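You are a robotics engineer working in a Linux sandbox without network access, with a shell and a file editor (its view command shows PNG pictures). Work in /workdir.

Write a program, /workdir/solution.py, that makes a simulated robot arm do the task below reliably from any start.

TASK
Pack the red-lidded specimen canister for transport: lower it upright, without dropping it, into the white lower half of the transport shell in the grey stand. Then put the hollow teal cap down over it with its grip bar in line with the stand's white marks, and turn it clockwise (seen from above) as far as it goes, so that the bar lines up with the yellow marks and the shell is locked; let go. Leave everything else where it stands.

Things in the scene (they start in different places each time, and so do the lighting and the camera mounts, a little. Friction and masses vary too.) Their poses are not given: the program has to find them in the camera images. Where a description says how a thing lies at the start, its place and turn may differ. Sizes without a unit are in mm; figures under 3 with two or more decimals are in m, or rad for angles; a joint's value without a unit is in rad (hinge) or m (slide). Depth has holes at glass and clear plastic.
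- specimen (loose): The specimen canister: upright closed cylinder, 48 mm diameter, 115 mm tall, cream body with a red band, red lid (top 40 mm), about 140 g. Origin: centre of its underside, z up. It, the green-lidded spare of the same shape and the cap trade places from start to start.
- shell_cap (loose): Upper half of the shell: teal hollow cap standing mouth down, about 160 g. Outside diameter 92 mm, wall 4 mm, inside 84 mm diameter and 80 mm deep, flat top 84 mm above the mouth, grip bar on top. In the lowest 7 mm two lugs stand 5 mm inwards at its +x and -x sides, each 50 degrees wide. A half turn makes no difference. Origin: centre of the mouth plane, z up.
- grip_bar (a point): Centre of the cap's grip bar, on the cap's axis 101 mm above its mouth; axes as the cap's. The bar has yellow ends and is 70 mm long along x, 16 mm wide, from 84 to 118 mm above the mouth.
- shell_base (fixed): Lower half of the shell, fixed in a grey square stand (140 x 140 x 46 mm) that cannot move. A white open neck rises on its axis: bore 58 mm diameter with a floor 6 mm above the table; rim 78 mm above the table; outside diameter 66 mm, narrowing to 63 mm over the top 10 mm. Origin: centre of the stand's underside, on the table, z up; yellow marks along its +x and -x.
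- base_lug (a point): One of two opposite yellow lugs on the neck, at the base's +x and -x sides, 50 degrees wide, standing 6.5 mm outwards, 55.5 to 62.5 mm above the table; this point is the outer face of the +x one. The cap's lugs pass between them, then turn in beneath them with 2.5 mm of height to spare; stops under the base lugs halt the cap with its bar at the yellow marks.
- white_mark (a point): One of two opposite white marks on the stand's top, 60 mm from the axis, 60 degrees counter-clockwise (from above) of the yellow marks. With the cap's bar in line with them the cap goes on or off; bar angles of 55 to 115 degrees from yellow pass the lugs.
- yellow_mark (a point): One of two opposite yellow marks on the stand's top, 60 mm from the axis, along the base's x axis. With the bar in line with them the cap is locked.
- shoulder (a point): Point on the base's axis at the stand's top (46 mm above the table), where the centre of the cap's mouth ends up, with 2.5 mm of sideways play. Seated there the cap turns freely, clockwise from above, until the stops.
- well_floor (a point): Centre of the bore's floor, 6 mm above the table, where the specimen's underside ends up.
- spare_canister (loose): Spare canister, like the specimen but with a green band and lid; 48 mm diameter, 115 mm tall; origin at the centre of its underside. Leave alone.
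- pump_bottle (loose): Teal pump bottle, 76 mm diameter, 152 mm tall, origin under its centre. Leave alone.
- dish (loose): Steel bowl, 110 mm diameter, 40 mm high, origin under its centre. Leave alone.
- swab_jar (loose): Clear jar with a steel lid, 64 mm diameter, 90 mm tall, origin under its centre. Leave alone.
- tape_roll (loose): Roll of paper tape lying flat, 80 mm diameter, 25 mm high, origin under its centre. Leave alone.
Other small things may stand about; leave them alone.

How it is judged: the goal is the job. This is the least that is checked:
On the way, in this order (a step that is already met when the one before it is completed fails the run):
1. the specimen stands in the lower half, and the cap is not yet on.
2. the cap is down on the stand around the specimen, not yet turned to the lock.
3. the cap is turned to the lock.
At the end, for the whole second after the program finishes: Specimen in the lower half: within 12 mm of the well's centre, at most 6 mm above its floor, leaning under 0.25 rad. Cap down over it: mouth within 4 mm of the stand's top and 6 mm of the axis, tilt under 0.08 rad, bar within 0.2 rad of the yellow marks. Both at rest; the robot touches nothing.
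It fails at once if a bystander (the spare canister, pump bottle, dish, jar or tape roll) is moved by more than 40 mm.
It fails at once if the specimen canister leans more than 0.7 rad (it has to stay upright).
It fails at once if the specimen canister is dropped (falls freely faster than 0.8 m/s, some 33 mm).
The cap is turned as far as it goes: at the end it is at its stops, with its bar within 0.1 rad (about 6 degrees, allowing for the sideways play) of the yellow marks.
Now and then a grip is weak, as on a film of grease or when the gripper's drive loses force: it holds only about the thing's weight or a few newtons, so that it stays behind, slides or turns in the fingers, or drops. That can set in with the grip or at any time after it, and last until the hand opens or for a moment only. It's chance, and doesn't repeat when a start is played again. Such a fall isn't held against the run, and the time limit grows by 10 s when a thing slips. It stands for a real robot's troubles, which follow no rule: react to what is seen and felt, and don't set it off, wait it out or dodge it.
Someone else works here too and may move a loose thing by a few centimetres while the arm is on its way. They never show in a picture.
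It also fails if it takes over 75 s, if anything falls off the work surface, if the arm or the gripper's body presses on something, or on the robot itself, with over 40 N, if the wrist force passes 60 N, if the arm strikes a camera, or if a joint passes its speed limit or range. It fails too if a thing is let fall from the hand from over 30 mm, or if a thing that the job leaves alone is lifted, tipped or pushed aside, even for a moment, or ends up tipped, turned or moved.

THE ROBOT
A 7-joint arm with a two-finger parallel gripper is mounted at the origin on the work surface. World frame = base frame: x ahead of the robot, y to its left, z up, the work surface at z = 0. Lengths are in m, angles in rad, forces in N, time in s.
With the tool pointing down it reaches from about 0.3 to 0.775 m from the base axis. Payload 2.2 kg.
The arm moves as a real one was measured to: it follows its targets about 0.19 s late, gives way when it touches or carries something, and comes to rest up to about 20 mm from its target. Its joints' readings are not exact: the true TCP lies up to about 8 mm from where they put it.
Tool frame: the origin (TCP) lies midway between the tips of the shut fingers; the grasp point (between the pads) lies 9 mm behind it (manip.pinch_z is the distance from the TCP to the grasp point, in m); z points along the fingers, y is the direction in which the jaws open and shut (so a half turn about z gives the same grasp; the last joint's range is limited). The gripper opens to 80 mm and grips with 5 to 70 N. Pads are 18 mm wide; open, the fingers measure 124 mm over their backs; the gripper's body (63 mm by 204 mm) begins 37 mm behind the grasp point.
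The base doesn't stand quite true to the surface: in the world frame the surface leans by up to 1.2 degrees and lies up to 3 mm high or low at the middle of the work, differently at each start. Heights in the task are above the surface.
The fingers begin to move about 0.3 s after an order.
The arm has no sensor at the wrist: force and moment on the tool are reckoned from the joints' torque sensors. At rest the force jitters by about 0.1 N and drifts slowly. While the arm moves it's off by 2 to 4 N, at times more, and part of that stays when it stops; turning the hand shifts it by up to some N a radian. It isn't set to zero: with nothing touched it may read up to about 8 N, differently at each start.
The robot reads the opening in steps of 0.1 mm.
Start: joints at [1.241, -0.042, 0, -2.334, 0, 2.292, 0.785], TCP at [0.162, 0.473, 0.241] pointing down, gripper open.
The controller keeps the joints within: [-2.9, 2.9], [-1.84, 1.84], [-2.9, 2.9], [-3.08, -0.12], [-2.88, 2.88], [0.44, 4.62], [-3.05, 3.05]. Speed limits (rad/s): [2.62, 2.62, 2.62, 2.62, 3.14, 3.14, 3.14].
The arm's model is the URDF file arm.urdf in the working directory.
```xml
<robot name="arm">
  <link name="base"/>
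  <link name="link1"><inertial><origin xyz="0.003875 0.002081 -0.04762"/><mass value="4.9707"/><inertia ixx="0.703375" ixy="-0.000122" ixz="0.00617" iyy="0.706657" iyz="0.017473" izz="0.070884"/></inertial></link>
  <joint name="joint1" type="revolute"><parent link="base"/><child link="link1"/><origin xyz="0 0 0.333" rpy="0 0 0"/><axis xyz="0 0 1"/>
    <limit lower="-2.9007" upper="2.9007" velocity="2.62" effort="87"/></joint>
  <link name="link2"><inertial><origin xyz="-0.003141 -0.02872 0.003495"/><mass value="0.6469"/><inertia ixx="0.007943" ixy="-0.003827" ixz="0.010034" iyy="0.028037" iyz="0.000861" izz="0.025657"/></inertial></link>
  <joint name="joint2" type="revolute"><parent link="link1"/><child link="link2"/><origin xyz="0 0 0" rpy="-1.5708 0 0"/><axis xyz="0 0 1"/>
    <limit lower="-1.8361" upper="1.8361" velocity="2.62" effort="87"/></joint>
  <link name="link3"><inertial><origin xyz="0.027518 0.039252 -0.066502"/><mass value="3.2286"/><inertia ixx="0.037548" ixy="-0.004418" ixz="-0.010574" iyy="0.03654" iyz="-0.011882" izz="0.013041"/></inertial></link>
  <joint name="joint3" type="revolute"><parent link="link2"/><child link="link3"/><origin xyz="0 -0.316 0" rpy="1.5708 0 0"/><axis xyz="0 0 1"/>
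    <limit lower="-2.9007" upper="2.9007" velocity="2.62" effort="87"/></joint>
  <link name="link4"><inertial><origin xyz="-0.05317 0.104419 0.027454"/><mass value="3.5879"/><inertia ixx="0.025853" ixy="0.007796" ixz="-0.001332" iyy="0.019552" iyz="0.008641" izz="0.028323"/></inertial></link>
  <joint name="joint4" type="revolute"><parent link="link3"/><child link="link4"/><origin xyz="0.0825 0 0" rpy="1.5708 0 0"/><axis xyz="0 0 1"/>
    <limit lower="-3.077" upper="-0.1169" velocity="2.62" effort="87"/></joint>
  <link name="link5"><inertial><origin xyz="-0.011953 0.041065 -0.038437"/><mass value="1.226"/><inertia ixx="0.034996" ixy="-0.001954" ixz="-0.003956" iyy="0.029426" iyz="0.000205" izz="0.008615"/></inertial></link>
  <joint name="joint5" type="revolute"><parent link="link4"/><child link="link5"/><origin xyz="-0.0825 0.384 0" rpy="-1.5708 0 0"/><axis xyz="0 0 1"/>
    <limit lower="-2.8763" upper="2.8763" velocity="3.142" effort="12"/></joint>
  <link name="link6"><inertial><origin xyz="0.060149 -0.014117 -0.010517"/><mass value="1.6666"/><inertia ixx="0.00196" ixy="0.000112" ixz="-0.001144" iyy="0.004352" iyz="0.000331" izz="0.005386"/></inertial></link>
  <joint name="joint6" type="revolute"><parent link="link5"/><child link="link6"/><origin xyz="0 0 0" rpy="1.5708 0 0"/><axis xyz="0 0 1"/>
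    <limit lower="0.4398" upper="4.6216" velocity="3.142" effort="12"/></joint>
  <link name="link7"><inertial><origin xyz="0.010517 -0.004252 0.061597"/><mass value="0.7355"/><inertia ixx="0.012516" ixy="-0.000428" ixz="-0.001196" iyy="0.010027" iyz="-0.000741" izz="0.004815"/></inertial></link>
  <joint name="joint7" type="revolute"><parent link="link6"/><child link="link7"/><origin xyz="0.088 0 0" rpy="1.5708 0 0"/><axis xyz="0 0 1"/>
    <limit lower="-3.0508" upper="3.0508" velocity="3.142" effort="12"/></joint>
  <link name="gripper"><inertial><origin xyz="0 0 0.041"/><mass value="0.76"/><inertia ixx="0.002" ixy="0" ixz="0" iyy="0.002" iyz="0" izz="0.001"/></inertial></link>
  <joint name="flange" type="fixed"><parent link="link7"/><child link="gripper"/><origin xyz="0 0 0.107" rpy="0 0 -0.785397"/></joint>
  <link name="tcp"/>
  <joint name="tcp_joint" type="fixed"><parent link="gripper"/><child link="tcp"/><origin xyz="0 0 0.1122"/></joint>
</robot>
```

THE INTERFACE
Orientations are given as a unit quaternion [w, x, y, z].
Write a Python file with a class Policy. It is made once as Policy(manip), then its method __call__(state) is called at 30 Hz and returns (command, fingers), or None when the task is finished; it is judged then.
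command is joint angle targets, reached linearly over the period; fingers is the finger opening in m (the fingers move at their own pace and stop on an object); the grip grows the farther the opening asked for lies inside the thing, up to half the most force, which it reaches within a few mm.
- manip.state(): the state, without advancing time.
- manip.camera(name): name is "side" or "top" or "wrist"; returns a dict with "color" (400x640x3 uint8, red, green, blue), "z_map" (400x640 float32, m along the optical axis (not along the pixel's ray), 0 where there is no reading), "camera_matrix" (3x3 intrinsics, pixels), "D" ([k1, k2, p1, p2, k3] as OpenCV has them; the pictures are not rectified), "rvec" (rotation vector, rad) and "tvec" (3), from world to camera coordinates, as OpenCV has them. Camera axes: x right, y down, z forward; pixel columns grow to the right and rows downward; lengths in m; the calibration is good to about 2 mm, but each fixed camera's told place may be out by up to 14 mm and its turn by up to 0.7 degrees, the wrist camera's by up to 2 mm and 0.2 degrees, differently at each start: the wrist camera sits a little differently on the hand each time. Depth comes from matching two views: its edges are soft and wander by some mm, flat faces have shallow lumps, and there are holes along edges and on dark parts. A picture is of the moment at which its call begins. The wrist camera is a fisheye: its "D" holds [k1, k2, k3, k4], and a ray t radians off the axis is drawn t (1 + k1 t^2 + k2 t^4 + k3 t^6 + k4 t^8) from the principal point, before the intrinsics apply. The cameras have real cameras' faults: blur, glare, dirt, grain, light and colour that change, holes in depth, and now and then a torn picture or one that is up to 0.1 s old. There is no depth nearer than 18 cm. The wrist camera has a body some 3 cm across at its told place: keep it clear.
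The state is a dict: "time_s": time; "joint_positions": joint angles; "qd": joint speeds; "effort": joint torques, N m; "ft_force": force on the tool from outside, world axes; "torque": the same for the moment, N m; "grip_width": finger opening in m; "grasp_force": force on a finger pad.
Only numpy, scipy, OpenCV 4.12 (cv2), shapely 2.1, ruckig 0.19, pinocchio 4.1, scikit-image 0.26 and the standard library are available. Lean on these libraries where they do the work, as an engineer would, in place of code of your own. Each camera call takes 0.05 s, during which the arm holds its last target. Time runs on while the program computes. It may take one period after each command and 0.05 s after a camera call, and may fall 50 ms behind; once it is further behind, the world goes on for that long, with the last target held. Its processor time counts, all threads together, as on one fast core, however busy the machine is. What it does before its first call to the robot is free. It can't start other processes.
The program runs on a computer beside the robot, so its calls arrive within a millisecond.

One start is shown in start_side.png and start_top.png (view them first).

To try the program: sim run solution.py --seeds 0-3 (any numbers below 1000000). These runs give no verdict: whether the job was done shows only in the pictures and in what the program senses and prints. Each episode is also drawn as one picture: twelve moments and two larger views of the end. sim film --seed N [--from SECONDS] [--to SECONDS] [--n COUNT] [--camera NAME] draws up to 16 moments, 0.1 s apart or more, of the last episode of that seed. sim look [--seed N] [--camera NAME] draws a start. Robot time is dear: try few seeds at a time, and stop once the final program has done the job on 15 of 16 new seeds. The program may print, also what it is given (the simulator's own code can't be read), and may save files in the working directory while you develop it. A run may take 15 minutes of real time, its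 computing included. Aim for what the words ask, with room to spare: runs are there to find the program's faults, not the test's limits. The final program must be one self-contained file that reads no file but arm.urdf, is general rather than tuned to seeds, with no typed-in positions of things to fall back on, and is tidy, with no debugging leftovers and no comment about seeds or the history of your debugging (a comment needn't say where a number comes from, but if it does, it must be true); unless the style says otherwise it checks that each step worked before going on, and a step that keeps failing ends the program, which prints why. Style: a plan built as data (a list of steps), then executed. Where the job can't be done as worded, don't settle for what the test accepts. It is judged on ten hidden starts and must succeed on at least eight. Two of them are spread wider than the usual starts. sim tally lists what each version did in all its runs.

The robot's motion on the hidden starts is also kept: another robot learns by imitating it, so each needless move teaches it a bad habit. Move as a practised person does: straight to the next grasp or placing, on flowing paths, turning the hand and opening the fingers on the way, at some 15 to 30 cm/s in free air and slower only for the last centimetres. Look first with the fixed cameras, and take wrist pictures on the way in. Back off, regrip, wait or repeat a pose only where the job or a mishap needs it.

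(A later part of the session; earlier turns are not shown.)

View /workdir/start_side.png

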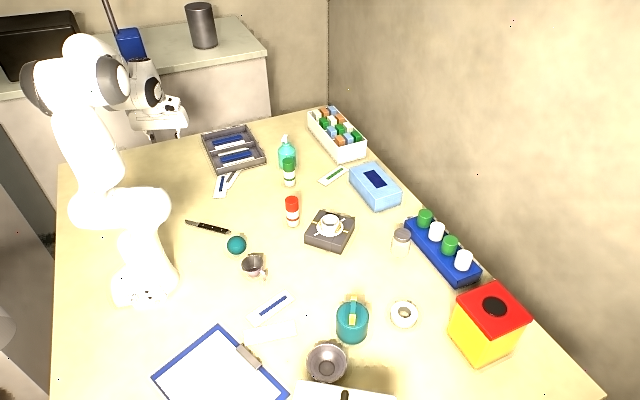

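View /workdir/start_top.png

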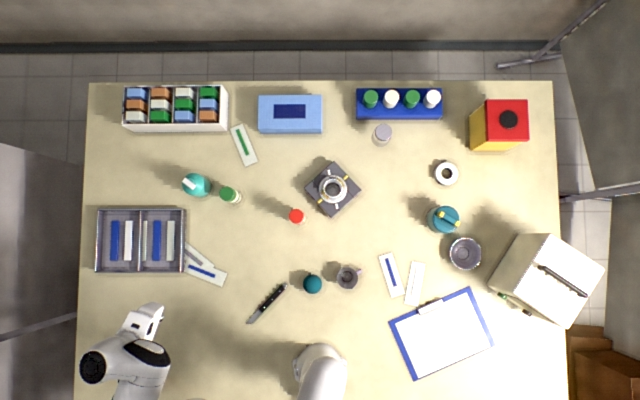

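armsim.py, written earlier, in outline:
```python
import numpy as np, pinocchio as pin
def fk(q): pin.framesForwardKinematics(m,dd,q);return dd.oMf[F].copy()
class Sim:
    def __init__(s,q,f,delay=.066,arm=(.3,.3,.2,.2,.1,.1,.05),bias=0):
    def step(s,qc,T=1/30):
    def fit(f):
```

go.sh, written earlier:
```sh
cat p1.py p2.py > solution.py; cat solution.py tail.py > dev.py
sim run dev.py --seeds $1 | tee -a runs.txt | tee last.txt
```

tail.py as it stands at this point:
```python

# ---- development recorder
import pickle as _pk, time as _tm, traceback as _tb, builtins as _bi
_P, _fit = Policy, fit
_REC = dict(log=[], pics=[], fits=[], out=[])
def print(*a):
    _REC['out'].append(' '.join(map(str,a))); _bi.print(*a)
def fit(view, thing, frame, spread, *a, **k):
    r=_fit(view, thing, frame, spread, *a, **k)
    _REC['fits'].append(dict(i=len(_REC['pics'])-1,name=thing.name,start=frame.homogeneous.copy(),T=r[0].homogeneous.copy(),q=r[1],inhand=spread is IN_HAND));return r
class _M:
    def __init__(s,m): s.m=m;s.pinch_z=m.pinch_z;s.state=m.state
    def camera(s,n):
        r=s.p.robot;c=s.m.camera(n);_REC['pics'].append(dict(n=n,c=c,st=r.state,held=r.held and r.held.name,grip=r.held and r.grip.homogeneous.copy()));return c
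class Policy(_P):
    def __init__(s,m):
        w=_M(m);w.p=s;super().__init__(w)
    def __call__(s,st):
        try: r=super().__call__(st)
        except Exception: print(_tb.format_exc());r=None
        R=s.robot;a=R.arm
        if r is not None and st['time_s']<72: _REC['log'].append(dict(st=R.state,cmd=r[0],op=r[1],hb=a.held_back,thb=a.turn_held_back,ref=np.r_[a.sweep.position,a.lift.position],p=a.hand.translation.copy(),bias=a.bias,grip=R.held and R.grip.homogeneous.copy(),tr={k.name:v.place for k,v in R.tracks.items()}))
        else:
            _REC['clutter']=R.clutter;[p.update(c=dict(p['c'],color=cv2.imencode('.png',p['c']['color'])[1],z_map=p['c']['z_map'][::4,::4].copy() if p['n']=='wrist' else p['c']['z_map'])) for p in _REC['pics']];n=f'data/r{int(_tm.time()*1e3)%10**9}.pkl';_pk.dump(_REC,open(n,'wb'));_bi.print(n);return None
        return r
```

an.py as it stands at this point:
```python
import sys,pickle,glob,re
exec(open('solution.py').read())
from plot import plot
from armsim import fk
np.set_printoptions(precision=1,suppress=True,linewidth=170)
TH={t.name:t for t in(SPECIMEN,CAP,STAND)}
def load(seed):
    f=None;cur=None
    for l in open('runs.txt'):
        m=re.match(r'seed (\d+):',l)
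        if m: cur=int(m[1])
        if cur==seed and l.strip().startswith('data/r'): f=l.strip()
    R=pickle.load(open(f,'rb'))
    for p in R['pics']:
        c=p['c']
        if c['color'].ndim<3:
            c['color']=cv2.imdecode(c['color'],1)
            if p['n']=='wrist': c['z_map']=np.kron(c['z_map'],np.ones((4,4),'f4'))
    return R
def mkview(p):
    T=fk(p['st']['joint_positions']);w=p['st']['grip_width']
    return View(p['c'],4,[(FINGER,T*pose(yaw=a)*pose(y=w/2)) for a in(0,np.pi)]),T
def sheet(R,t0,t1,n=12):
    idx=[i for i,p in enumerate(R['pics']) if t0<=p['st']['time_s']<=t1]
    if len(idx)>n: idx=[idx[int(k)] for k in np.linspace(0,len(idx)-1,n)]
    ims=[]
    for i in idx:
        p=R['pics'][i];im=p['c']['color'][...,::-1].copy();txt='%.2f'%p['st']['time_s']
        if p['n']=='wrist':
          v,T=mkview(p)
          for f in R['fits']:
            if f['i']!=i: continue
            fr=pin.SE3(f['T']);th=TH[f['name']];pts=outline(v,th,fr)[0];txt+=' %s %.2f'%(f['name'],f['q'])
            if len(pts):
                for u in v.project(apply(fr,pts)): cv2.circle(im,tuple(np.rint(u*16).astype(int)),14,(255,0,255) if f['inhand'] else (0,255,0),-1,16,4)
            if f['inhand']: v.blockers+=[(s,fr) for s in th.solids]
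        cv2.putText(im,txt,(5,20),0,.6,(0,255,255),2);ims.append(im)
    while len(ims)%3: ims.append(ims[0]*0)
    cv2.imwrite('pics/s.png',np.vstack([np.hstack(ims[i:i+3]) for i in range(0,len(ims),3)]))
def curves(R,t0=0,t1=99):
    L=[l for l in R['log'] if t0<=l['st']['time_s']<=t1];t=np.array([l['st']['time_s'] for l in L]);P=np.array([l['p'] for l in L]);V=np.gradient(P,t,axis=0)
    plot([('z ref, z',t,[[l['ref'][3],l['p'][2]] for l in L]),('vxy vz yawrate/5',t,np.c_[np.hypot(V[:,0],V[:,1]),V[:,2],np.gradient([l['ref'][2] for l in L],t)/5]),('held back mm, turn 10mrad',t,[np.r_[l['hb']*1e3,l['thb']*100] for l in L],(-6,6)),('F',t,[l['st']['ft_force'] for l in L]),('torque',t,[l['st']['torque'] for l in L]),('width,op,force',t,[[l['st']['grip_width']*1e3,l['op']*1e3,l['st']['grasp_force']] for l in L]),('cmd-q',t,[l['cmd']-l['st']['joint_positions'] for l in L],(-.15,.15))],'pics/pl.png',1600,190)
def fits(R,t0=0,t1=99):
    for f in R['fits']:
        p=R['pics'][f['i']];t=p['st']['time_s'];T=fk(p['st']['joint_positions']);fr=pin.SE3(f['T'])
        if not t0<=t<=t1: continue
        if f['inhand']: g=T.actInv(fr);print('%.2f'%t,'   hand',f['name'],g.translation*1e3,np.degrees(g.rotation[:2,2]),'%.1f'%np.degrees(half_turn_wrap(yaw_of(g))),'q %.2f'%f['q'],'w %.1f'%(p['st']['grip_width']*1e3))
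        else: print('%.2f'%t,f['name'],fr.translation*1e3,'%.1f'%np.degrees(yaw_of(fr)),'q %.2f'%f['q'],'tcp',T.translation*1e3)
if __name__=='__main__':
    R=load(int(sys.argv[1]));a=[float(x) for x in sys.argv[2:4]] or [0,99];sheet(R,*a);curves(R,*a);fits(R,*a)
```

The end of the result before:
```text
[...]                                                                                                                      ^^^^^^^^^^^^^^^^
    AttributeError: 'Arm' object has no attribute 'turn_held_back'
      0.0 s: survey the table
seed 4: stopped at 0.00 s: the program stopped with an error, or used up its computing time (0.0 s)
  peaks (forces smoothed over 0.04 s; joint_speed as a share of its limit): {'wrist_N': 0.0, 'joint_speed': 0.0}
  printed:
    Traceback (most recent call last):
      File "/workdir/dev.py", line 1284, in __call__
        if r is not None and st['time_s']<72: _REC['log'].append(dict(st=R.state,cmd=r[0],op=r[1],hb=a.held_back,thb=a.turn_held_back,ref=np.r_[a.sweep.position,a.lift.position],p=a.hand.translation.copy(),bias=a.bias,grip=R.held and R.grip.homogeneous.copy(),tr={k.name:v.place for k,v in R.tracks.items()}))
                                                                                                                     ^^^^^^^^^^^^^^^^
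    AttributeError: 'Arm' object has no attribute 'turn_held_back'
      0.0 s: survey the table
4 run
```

```bash
cd /workdir; sed -i 's/thb=a.turn_held_back/thb=-a.q_error[6]/' tail.py; wc -l solution.py; sh go.sh 1-4
```

```text
1262 solution.py
seed 1: ran (19.14 s, 0.57 s of it while the program computed)
  peaks (forces smoothed over 0.04 s; joint_speed as a share of its limit): {'wrist_N': 5.57, 'joint_speed': 0.35}
  printed:
      0.0 s: survey the table
      0.3 s: pick the specimen
      3.4 s: load the specimen
      6.9 s: pick the cap
     10.2 s: seat the cap
     13.6 s: lock the cap
     16.1 s: withdraw
     17.4 s: locked, 1.1 mm off the axis, bar -0.2 degrees from the yellow marks
    data/r221736304.pkl
seed 2: ran (21.13 s, 0.65 s of it while the program computed)
  peaks (forces smoothed over 0.04 s; joint_speed as a share of its limit): {'wrist_N': 13.72, 'joint_speed': 0.35}; upsets: ['specimen was moved 19 mm at 2.2 s']
  printed:
      0.0 s: survey the table
      0.3 s: pick the specimen
      4.1 s: load the specimen
      9.3 s: pick the cap
     12.4 s: seat the cap
     16.0 s: lock the cap
     18.0 s: withdraw
     19.3 s: locked, 2.3 mm off the axis, bar -1.9 degrees from the yellow marks
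    data/r221735771.pkl
seed 3: ran (20.6 s, 0.58 s of it while the program computed)
  peaks (forces smoothed over 0.04 s; joint_speed as a share of its limit): {'wrist_N': 6.49, 'joint_speed': 0.5}; upsets: ['specimen was moved 25 mm at 3.0 s']
  printed:
      0.0 s: survey the table
      0.3 s: pick the specimen
      5.0 s: load the specimen
      8.3 s: pick the cap
     11.3 s: seat the cap
     15.3 s: lock the cap
     17.6 s: withdraw
     18.8 s: locked, 3.2 mm off the axis, bar -4.0 degrees from the yellow marks
    data/r221732835.pkl
seed 4: ran (17.6 s, 0.57 s of it while the program computed)
  peaks (forces smoothed over 0.04 s; joint_speed as a share of its limit): {'wrist_N': 11.09, 'joint_speed': 0.35}
  printed:
      0.0 s: survey the table
      0.3 s: pick the specimen
      3.2 s: load the specimen
      6.7 s: pick the cap
      9.3 s: seat the cap
     12.6 s: lock the cap
     14.5 s: withdraw
     15.8 s: locked, 1.8 mm off the axis, bar -0.5 degrees from the yellow marks
    data/r221729242.pkl
seed 1 drawn, picture: /workdir/pics/film_26_1.png
seed 2 drawn, picture: /workdir/pics/film_26_2.png
seed 3 drawn, picture: /workdir/pics/film_26_3.png
seed 4 drawn, picture: /workdir/pics/film_26_4.png
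4 run
```

```bash
cd /workdir; wc -l p1.py p2.py p3.py; python3 an.py 3 14 99; cp pics/pl.png pics/pl1.png; python3 an.py 3 >/dev/null;  python3 an.py 3 1.5 5; python3 - <<'E'
exec(open('an.py').read().split("if __name__")[0])
curves(load(3))
E
```

View /workdir/pics/pl.png

View /workdir/pics/film_26_3.png

```text
  410 p1.py
  198 p2.py
  654 p3.py
 1262 total
14.12    hand cap [ 1.1  0.5 96.7] [-0.4 -0. ] 0.1 q 0.73 w 15.8
14.12 stand [620.6 -94.4   2.4] 8.5 q 1.00 tcp [615.7 -94.5 184. ]
14.28    hand cap [ 1.1  0.6 96.7] [-0.4  0. ] 0.1 q 0.73 w 15.8
14.28 stand [620.6 -94.5   2.4] 8.5 q 1.00 tcp [616.1 -94.4 188.2]
14.43    hand cap [ 1.1  0.6 96.8] [-0.4 -0. ] 0.0 q 0.73 w 15.8
14.43 stand [620.6 -94.4   2.6] 8.6 q 1.00 tcp [614.7 -94.1 187. ]
14.57    hand cap [ 1.1  0.6 96.8] [-0.4 -0. ] 0.1 q 0.73 w 15.8
14.57 stand [620.6 -94.4   2.5] 8.5 q 1.00 tcp [614.1 -94.1 185.9]
14.72    hand cap [ 1.   0.5 96.8] [-0.4  0. ] 0.1 q 0.76 w 15.8
14.72 stand [620.5 -94.2   2.4] 8.6 q 1.00 tcp [613.6 -94.1 176.8]
14.97    hand cap [ 0.6  0.4 97. ] [-0.3 -0. ] 0.1 q 0.65 w 15.8
15.22    hand cap [ 0.5  0.5 96.9] [-0.2 -0. ] 0.1 q 0.58 w 15.8
17.54    hand cap [ 0.7  0.7 96.9] [-0.3 -0.1] -0.1 q 0.81 w 15.8
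17.54 stand [619.  -93.    3.2] 8.5 q 1.00 tcp [615.  -94.4 145. ]
18.09 cap [618.8 -96.   48.9] 4.4 q 0.75 tcp [613.4 -94.4 140.4]
18.09 cap [618.9 -95.8  48.9] 4.5 q 0.74 tcp [613.4 -94.4 140.4]
18.09 cap [618.9 -95.8  48.9] 4.5 q 0.73 tcp [613.4 -94.4 140.4]
18.09 stand [619.1 -93.    3.2] 8.6 q 1.00 tcp [613.4 -94.4 140.4]
18.38 cap [618.6 -96.   47.5] 4.7 q 0.69 tcp [614.1 -94.5 153. ]
18.38 stand [619.3 -93.1   3.4] 8.6 q 0.97 tcp [614.1 -94.5 153. ]
18.62 cap [618.7 -96.5  46.6] 4.6 q 0.82 tcp [615.  -94.7 191.5]
18.62 stand [619.5 -93.8   3.3] 8.6 q 1.00 tcp [615.  -94.7 191.5]
3.08 specimen [ 561.3 -267.2    1.5] 0.0 q 0.63 tcp [ 490.3 -116.5  238.1]
3.08 specimen [ 555.3 -212.7    2.6] -0.0 q 0.23 tcp [ 490.3 -116.5  238.1]
3.23 specimen [ 556.4 -260.9    1.2] 0.3 q 0.49 tcp [ 510.9 -153.8  233.1]
3.23 specimen [ 557.  -238.1    1.1] 0.3 q 0.86 tcp [ 510.9 -153.8  233.1]
3.38 specimen [ 556.9 -238.5   -0.2] -0.4 q 0.84 tcp [ 525.6 -189.7  218.1]
3.52 specimen [ 556.8 -238.2    0.2] -1.3 q 0.79 tcp [ 532.9 -222.1  196.1]
3.67 specimen [ 556.7 -237.7    0.5] -2.2 q 0.81 tcp [ 538.5 -240.9  170. ]
3.83 specimen [ 556.7 -237.     1.3] 0.2 q 0.86 tcp [ 545.  -243.3  148.6]
3.98 specimen [ 556.6 -236.9    1.2] 0.5 q 0.89 tcp [ 550.3 -238.5  139.2]
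4.12 specimen [ 556.6 -236.7    1. ] 0.1 q 0.85 tcp [ 552.4 -237.3  132.9]
4.28 specimen [ 556.5 -236.5    1.3] -0.8 q 0.86 tcp [ 552.9 -236.6  116.6]
```

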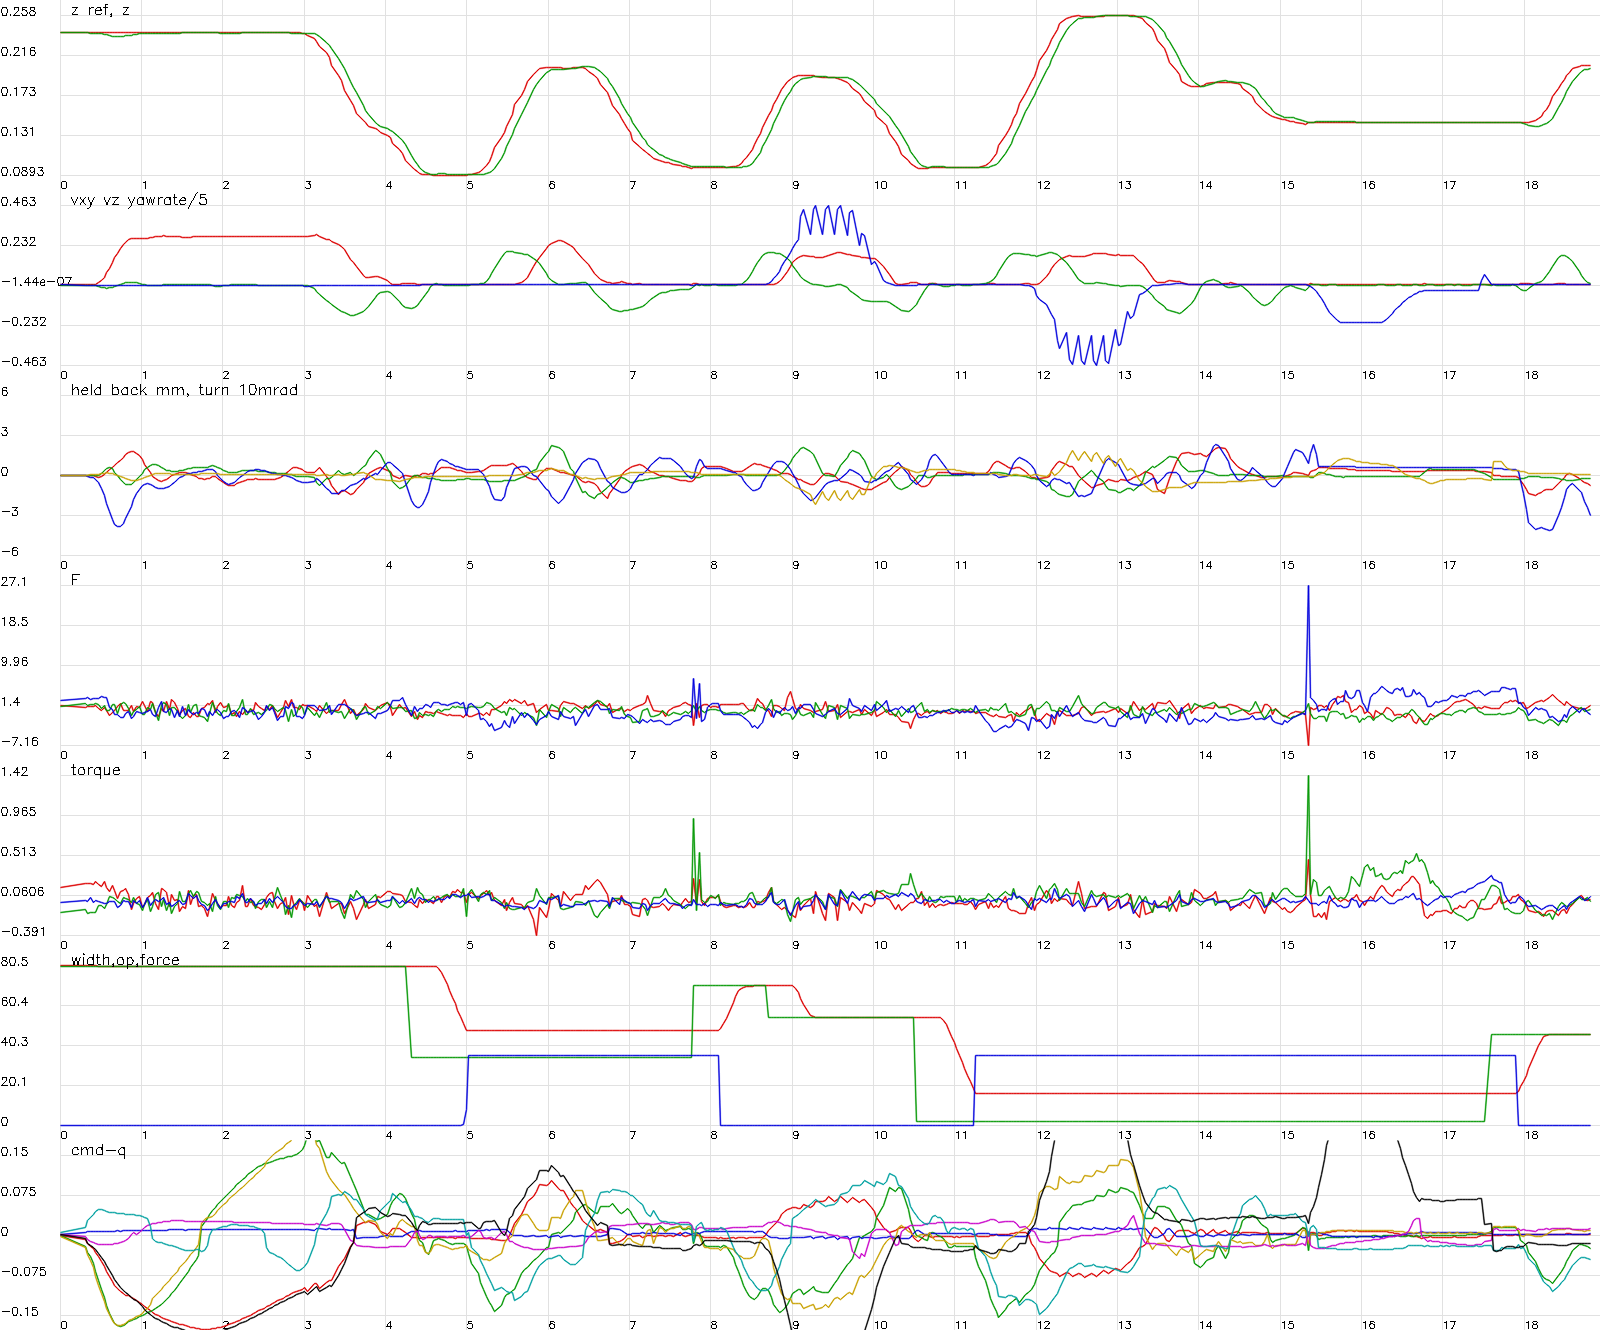

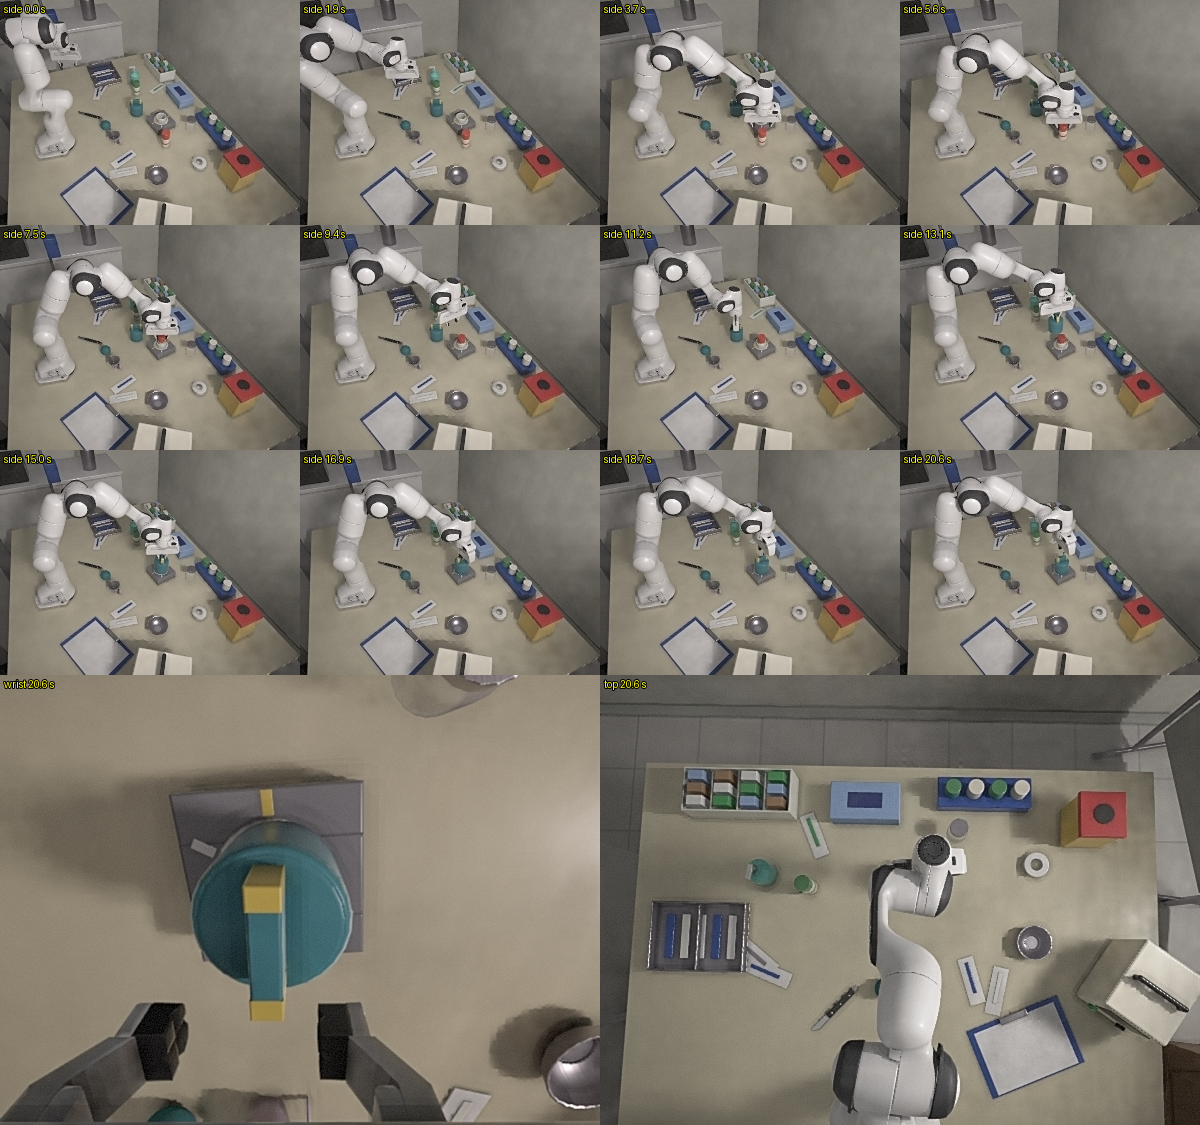

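```bash
cd /workdir; cat > id3.py <<'E'
exec(open('an.py').read().split("if __name__")[0])
import armsim as A
from scipy.optimize import least_squares
np.set_printoptions(precision=3)
def job(seed):
    L=load(seed)['log'];t=np.array([l['st']['time_s'] for l in L]);q=np.array([l['st']['joint_positions'] for l in L]);v=np.array([l['st']['qd'] for l in L]);c=np.array([l['cmd'] for l in L])
    z=np.array([l['p'][2] for l in L]);held=np.array([l['grip'] is not None for l in L])
    W=[i for i in range(12,len(L)-18,14) if t[i+15]<t[-1]-5 and (not held[i:i+15].any() or z[i:i+15].min()>.105)]
    def res(x):
        o=[]
        for i in W:
            s=A.Sim(q[i],x[:7],x[7]/10,arm=np.array([x[8],x[8],x[9],x[9],x[10],x[10],x[11]]).clip(0),bias=np.r_[0,x[12],0,x[13],0,x[14],0]);s.v=v[i].copy();s.t=t[i];s.h=[];s.Fe=np.array([0,0,-1.5*held[i]])
            for k in range(i-6,i):
                s.h.append((t[k]+1/30-1e-3,c[k]));s.h.append((t[k+1],c[k]))
            for k in range(i,i+14):
                s.step(c[k]);g=t[k+1]-t[k]-1/30
                if g>.004: s.step(c[k],g)
                o.append(np.r_[(A.fk(s.q).translation-L[k+1]['p'])*1e3,(s.q-q[k+1])*300])
        return np.array(o).ravel()
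    x0=np.array([1.1,1.35,.7,.97,.8,.86,.47,.82,.3,.2,.1,.05,1.8,-.5,0.01]);print(res(x0).std())
    r=least_squares(res,x0,jac=lambda x:(lambda r0:np.array([(res(x+.03*e)-r0)/.03 for e in np.eye(15)]).T)(res(x)),max_nfev=6)
    return r.x,r.fun.reshape(-1,10).std(0)
import multiprocessing as mp
with mp.get_context('fork').Pool(4) as p:
    for r in p.map(job,[1,2,3,4]): print(*r,sep='\n   ')
E
OMP_NUM_THREADS=1 python3 id3.py
```

```text
0.7405375862948067
0.6548077811558236
0.7734153113654203
0.8995258932906633
[ 0.937  1.421  2.297  0.997  0.739  0.836  0.454  0.791  0.142  0.044  0.026  0.038  1.819 -0.451  0.042]
   [0.383 0.614 0.966 0.331 0.672 0.014 0.385 0.259 0.372 0.265]
[ 1.064  1.461  0.682  1.006  0.765  0.833  0.438  0.767  0.173  0.091  0.037  0.014  1.847 -0.458  0.015]
   [0.541 0.601 0.752 0.383 0.535 0.029 0.418 0.369 0.31  0.451]
[ 1.137  1.358  0.729  1.038  0.708  0.854  0.44   0.773  0.236  0.088  0.023  0.022  1.644 -0.493 -0.089]
   [0.548 0.738 1.007 0.495 0.892 0.023 0.452 0.303 0.677 0.479]
[ 1.007  1.332  0.768  0.913  0.772  0.824  0.411  0.798  0.185 -0.037  0.015  0.025  1.588 -0.392  0.062]
   [0.333 0.393 0.592 0.256 0.415 0.012 0.333 0.422 0.283 0.482]
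```

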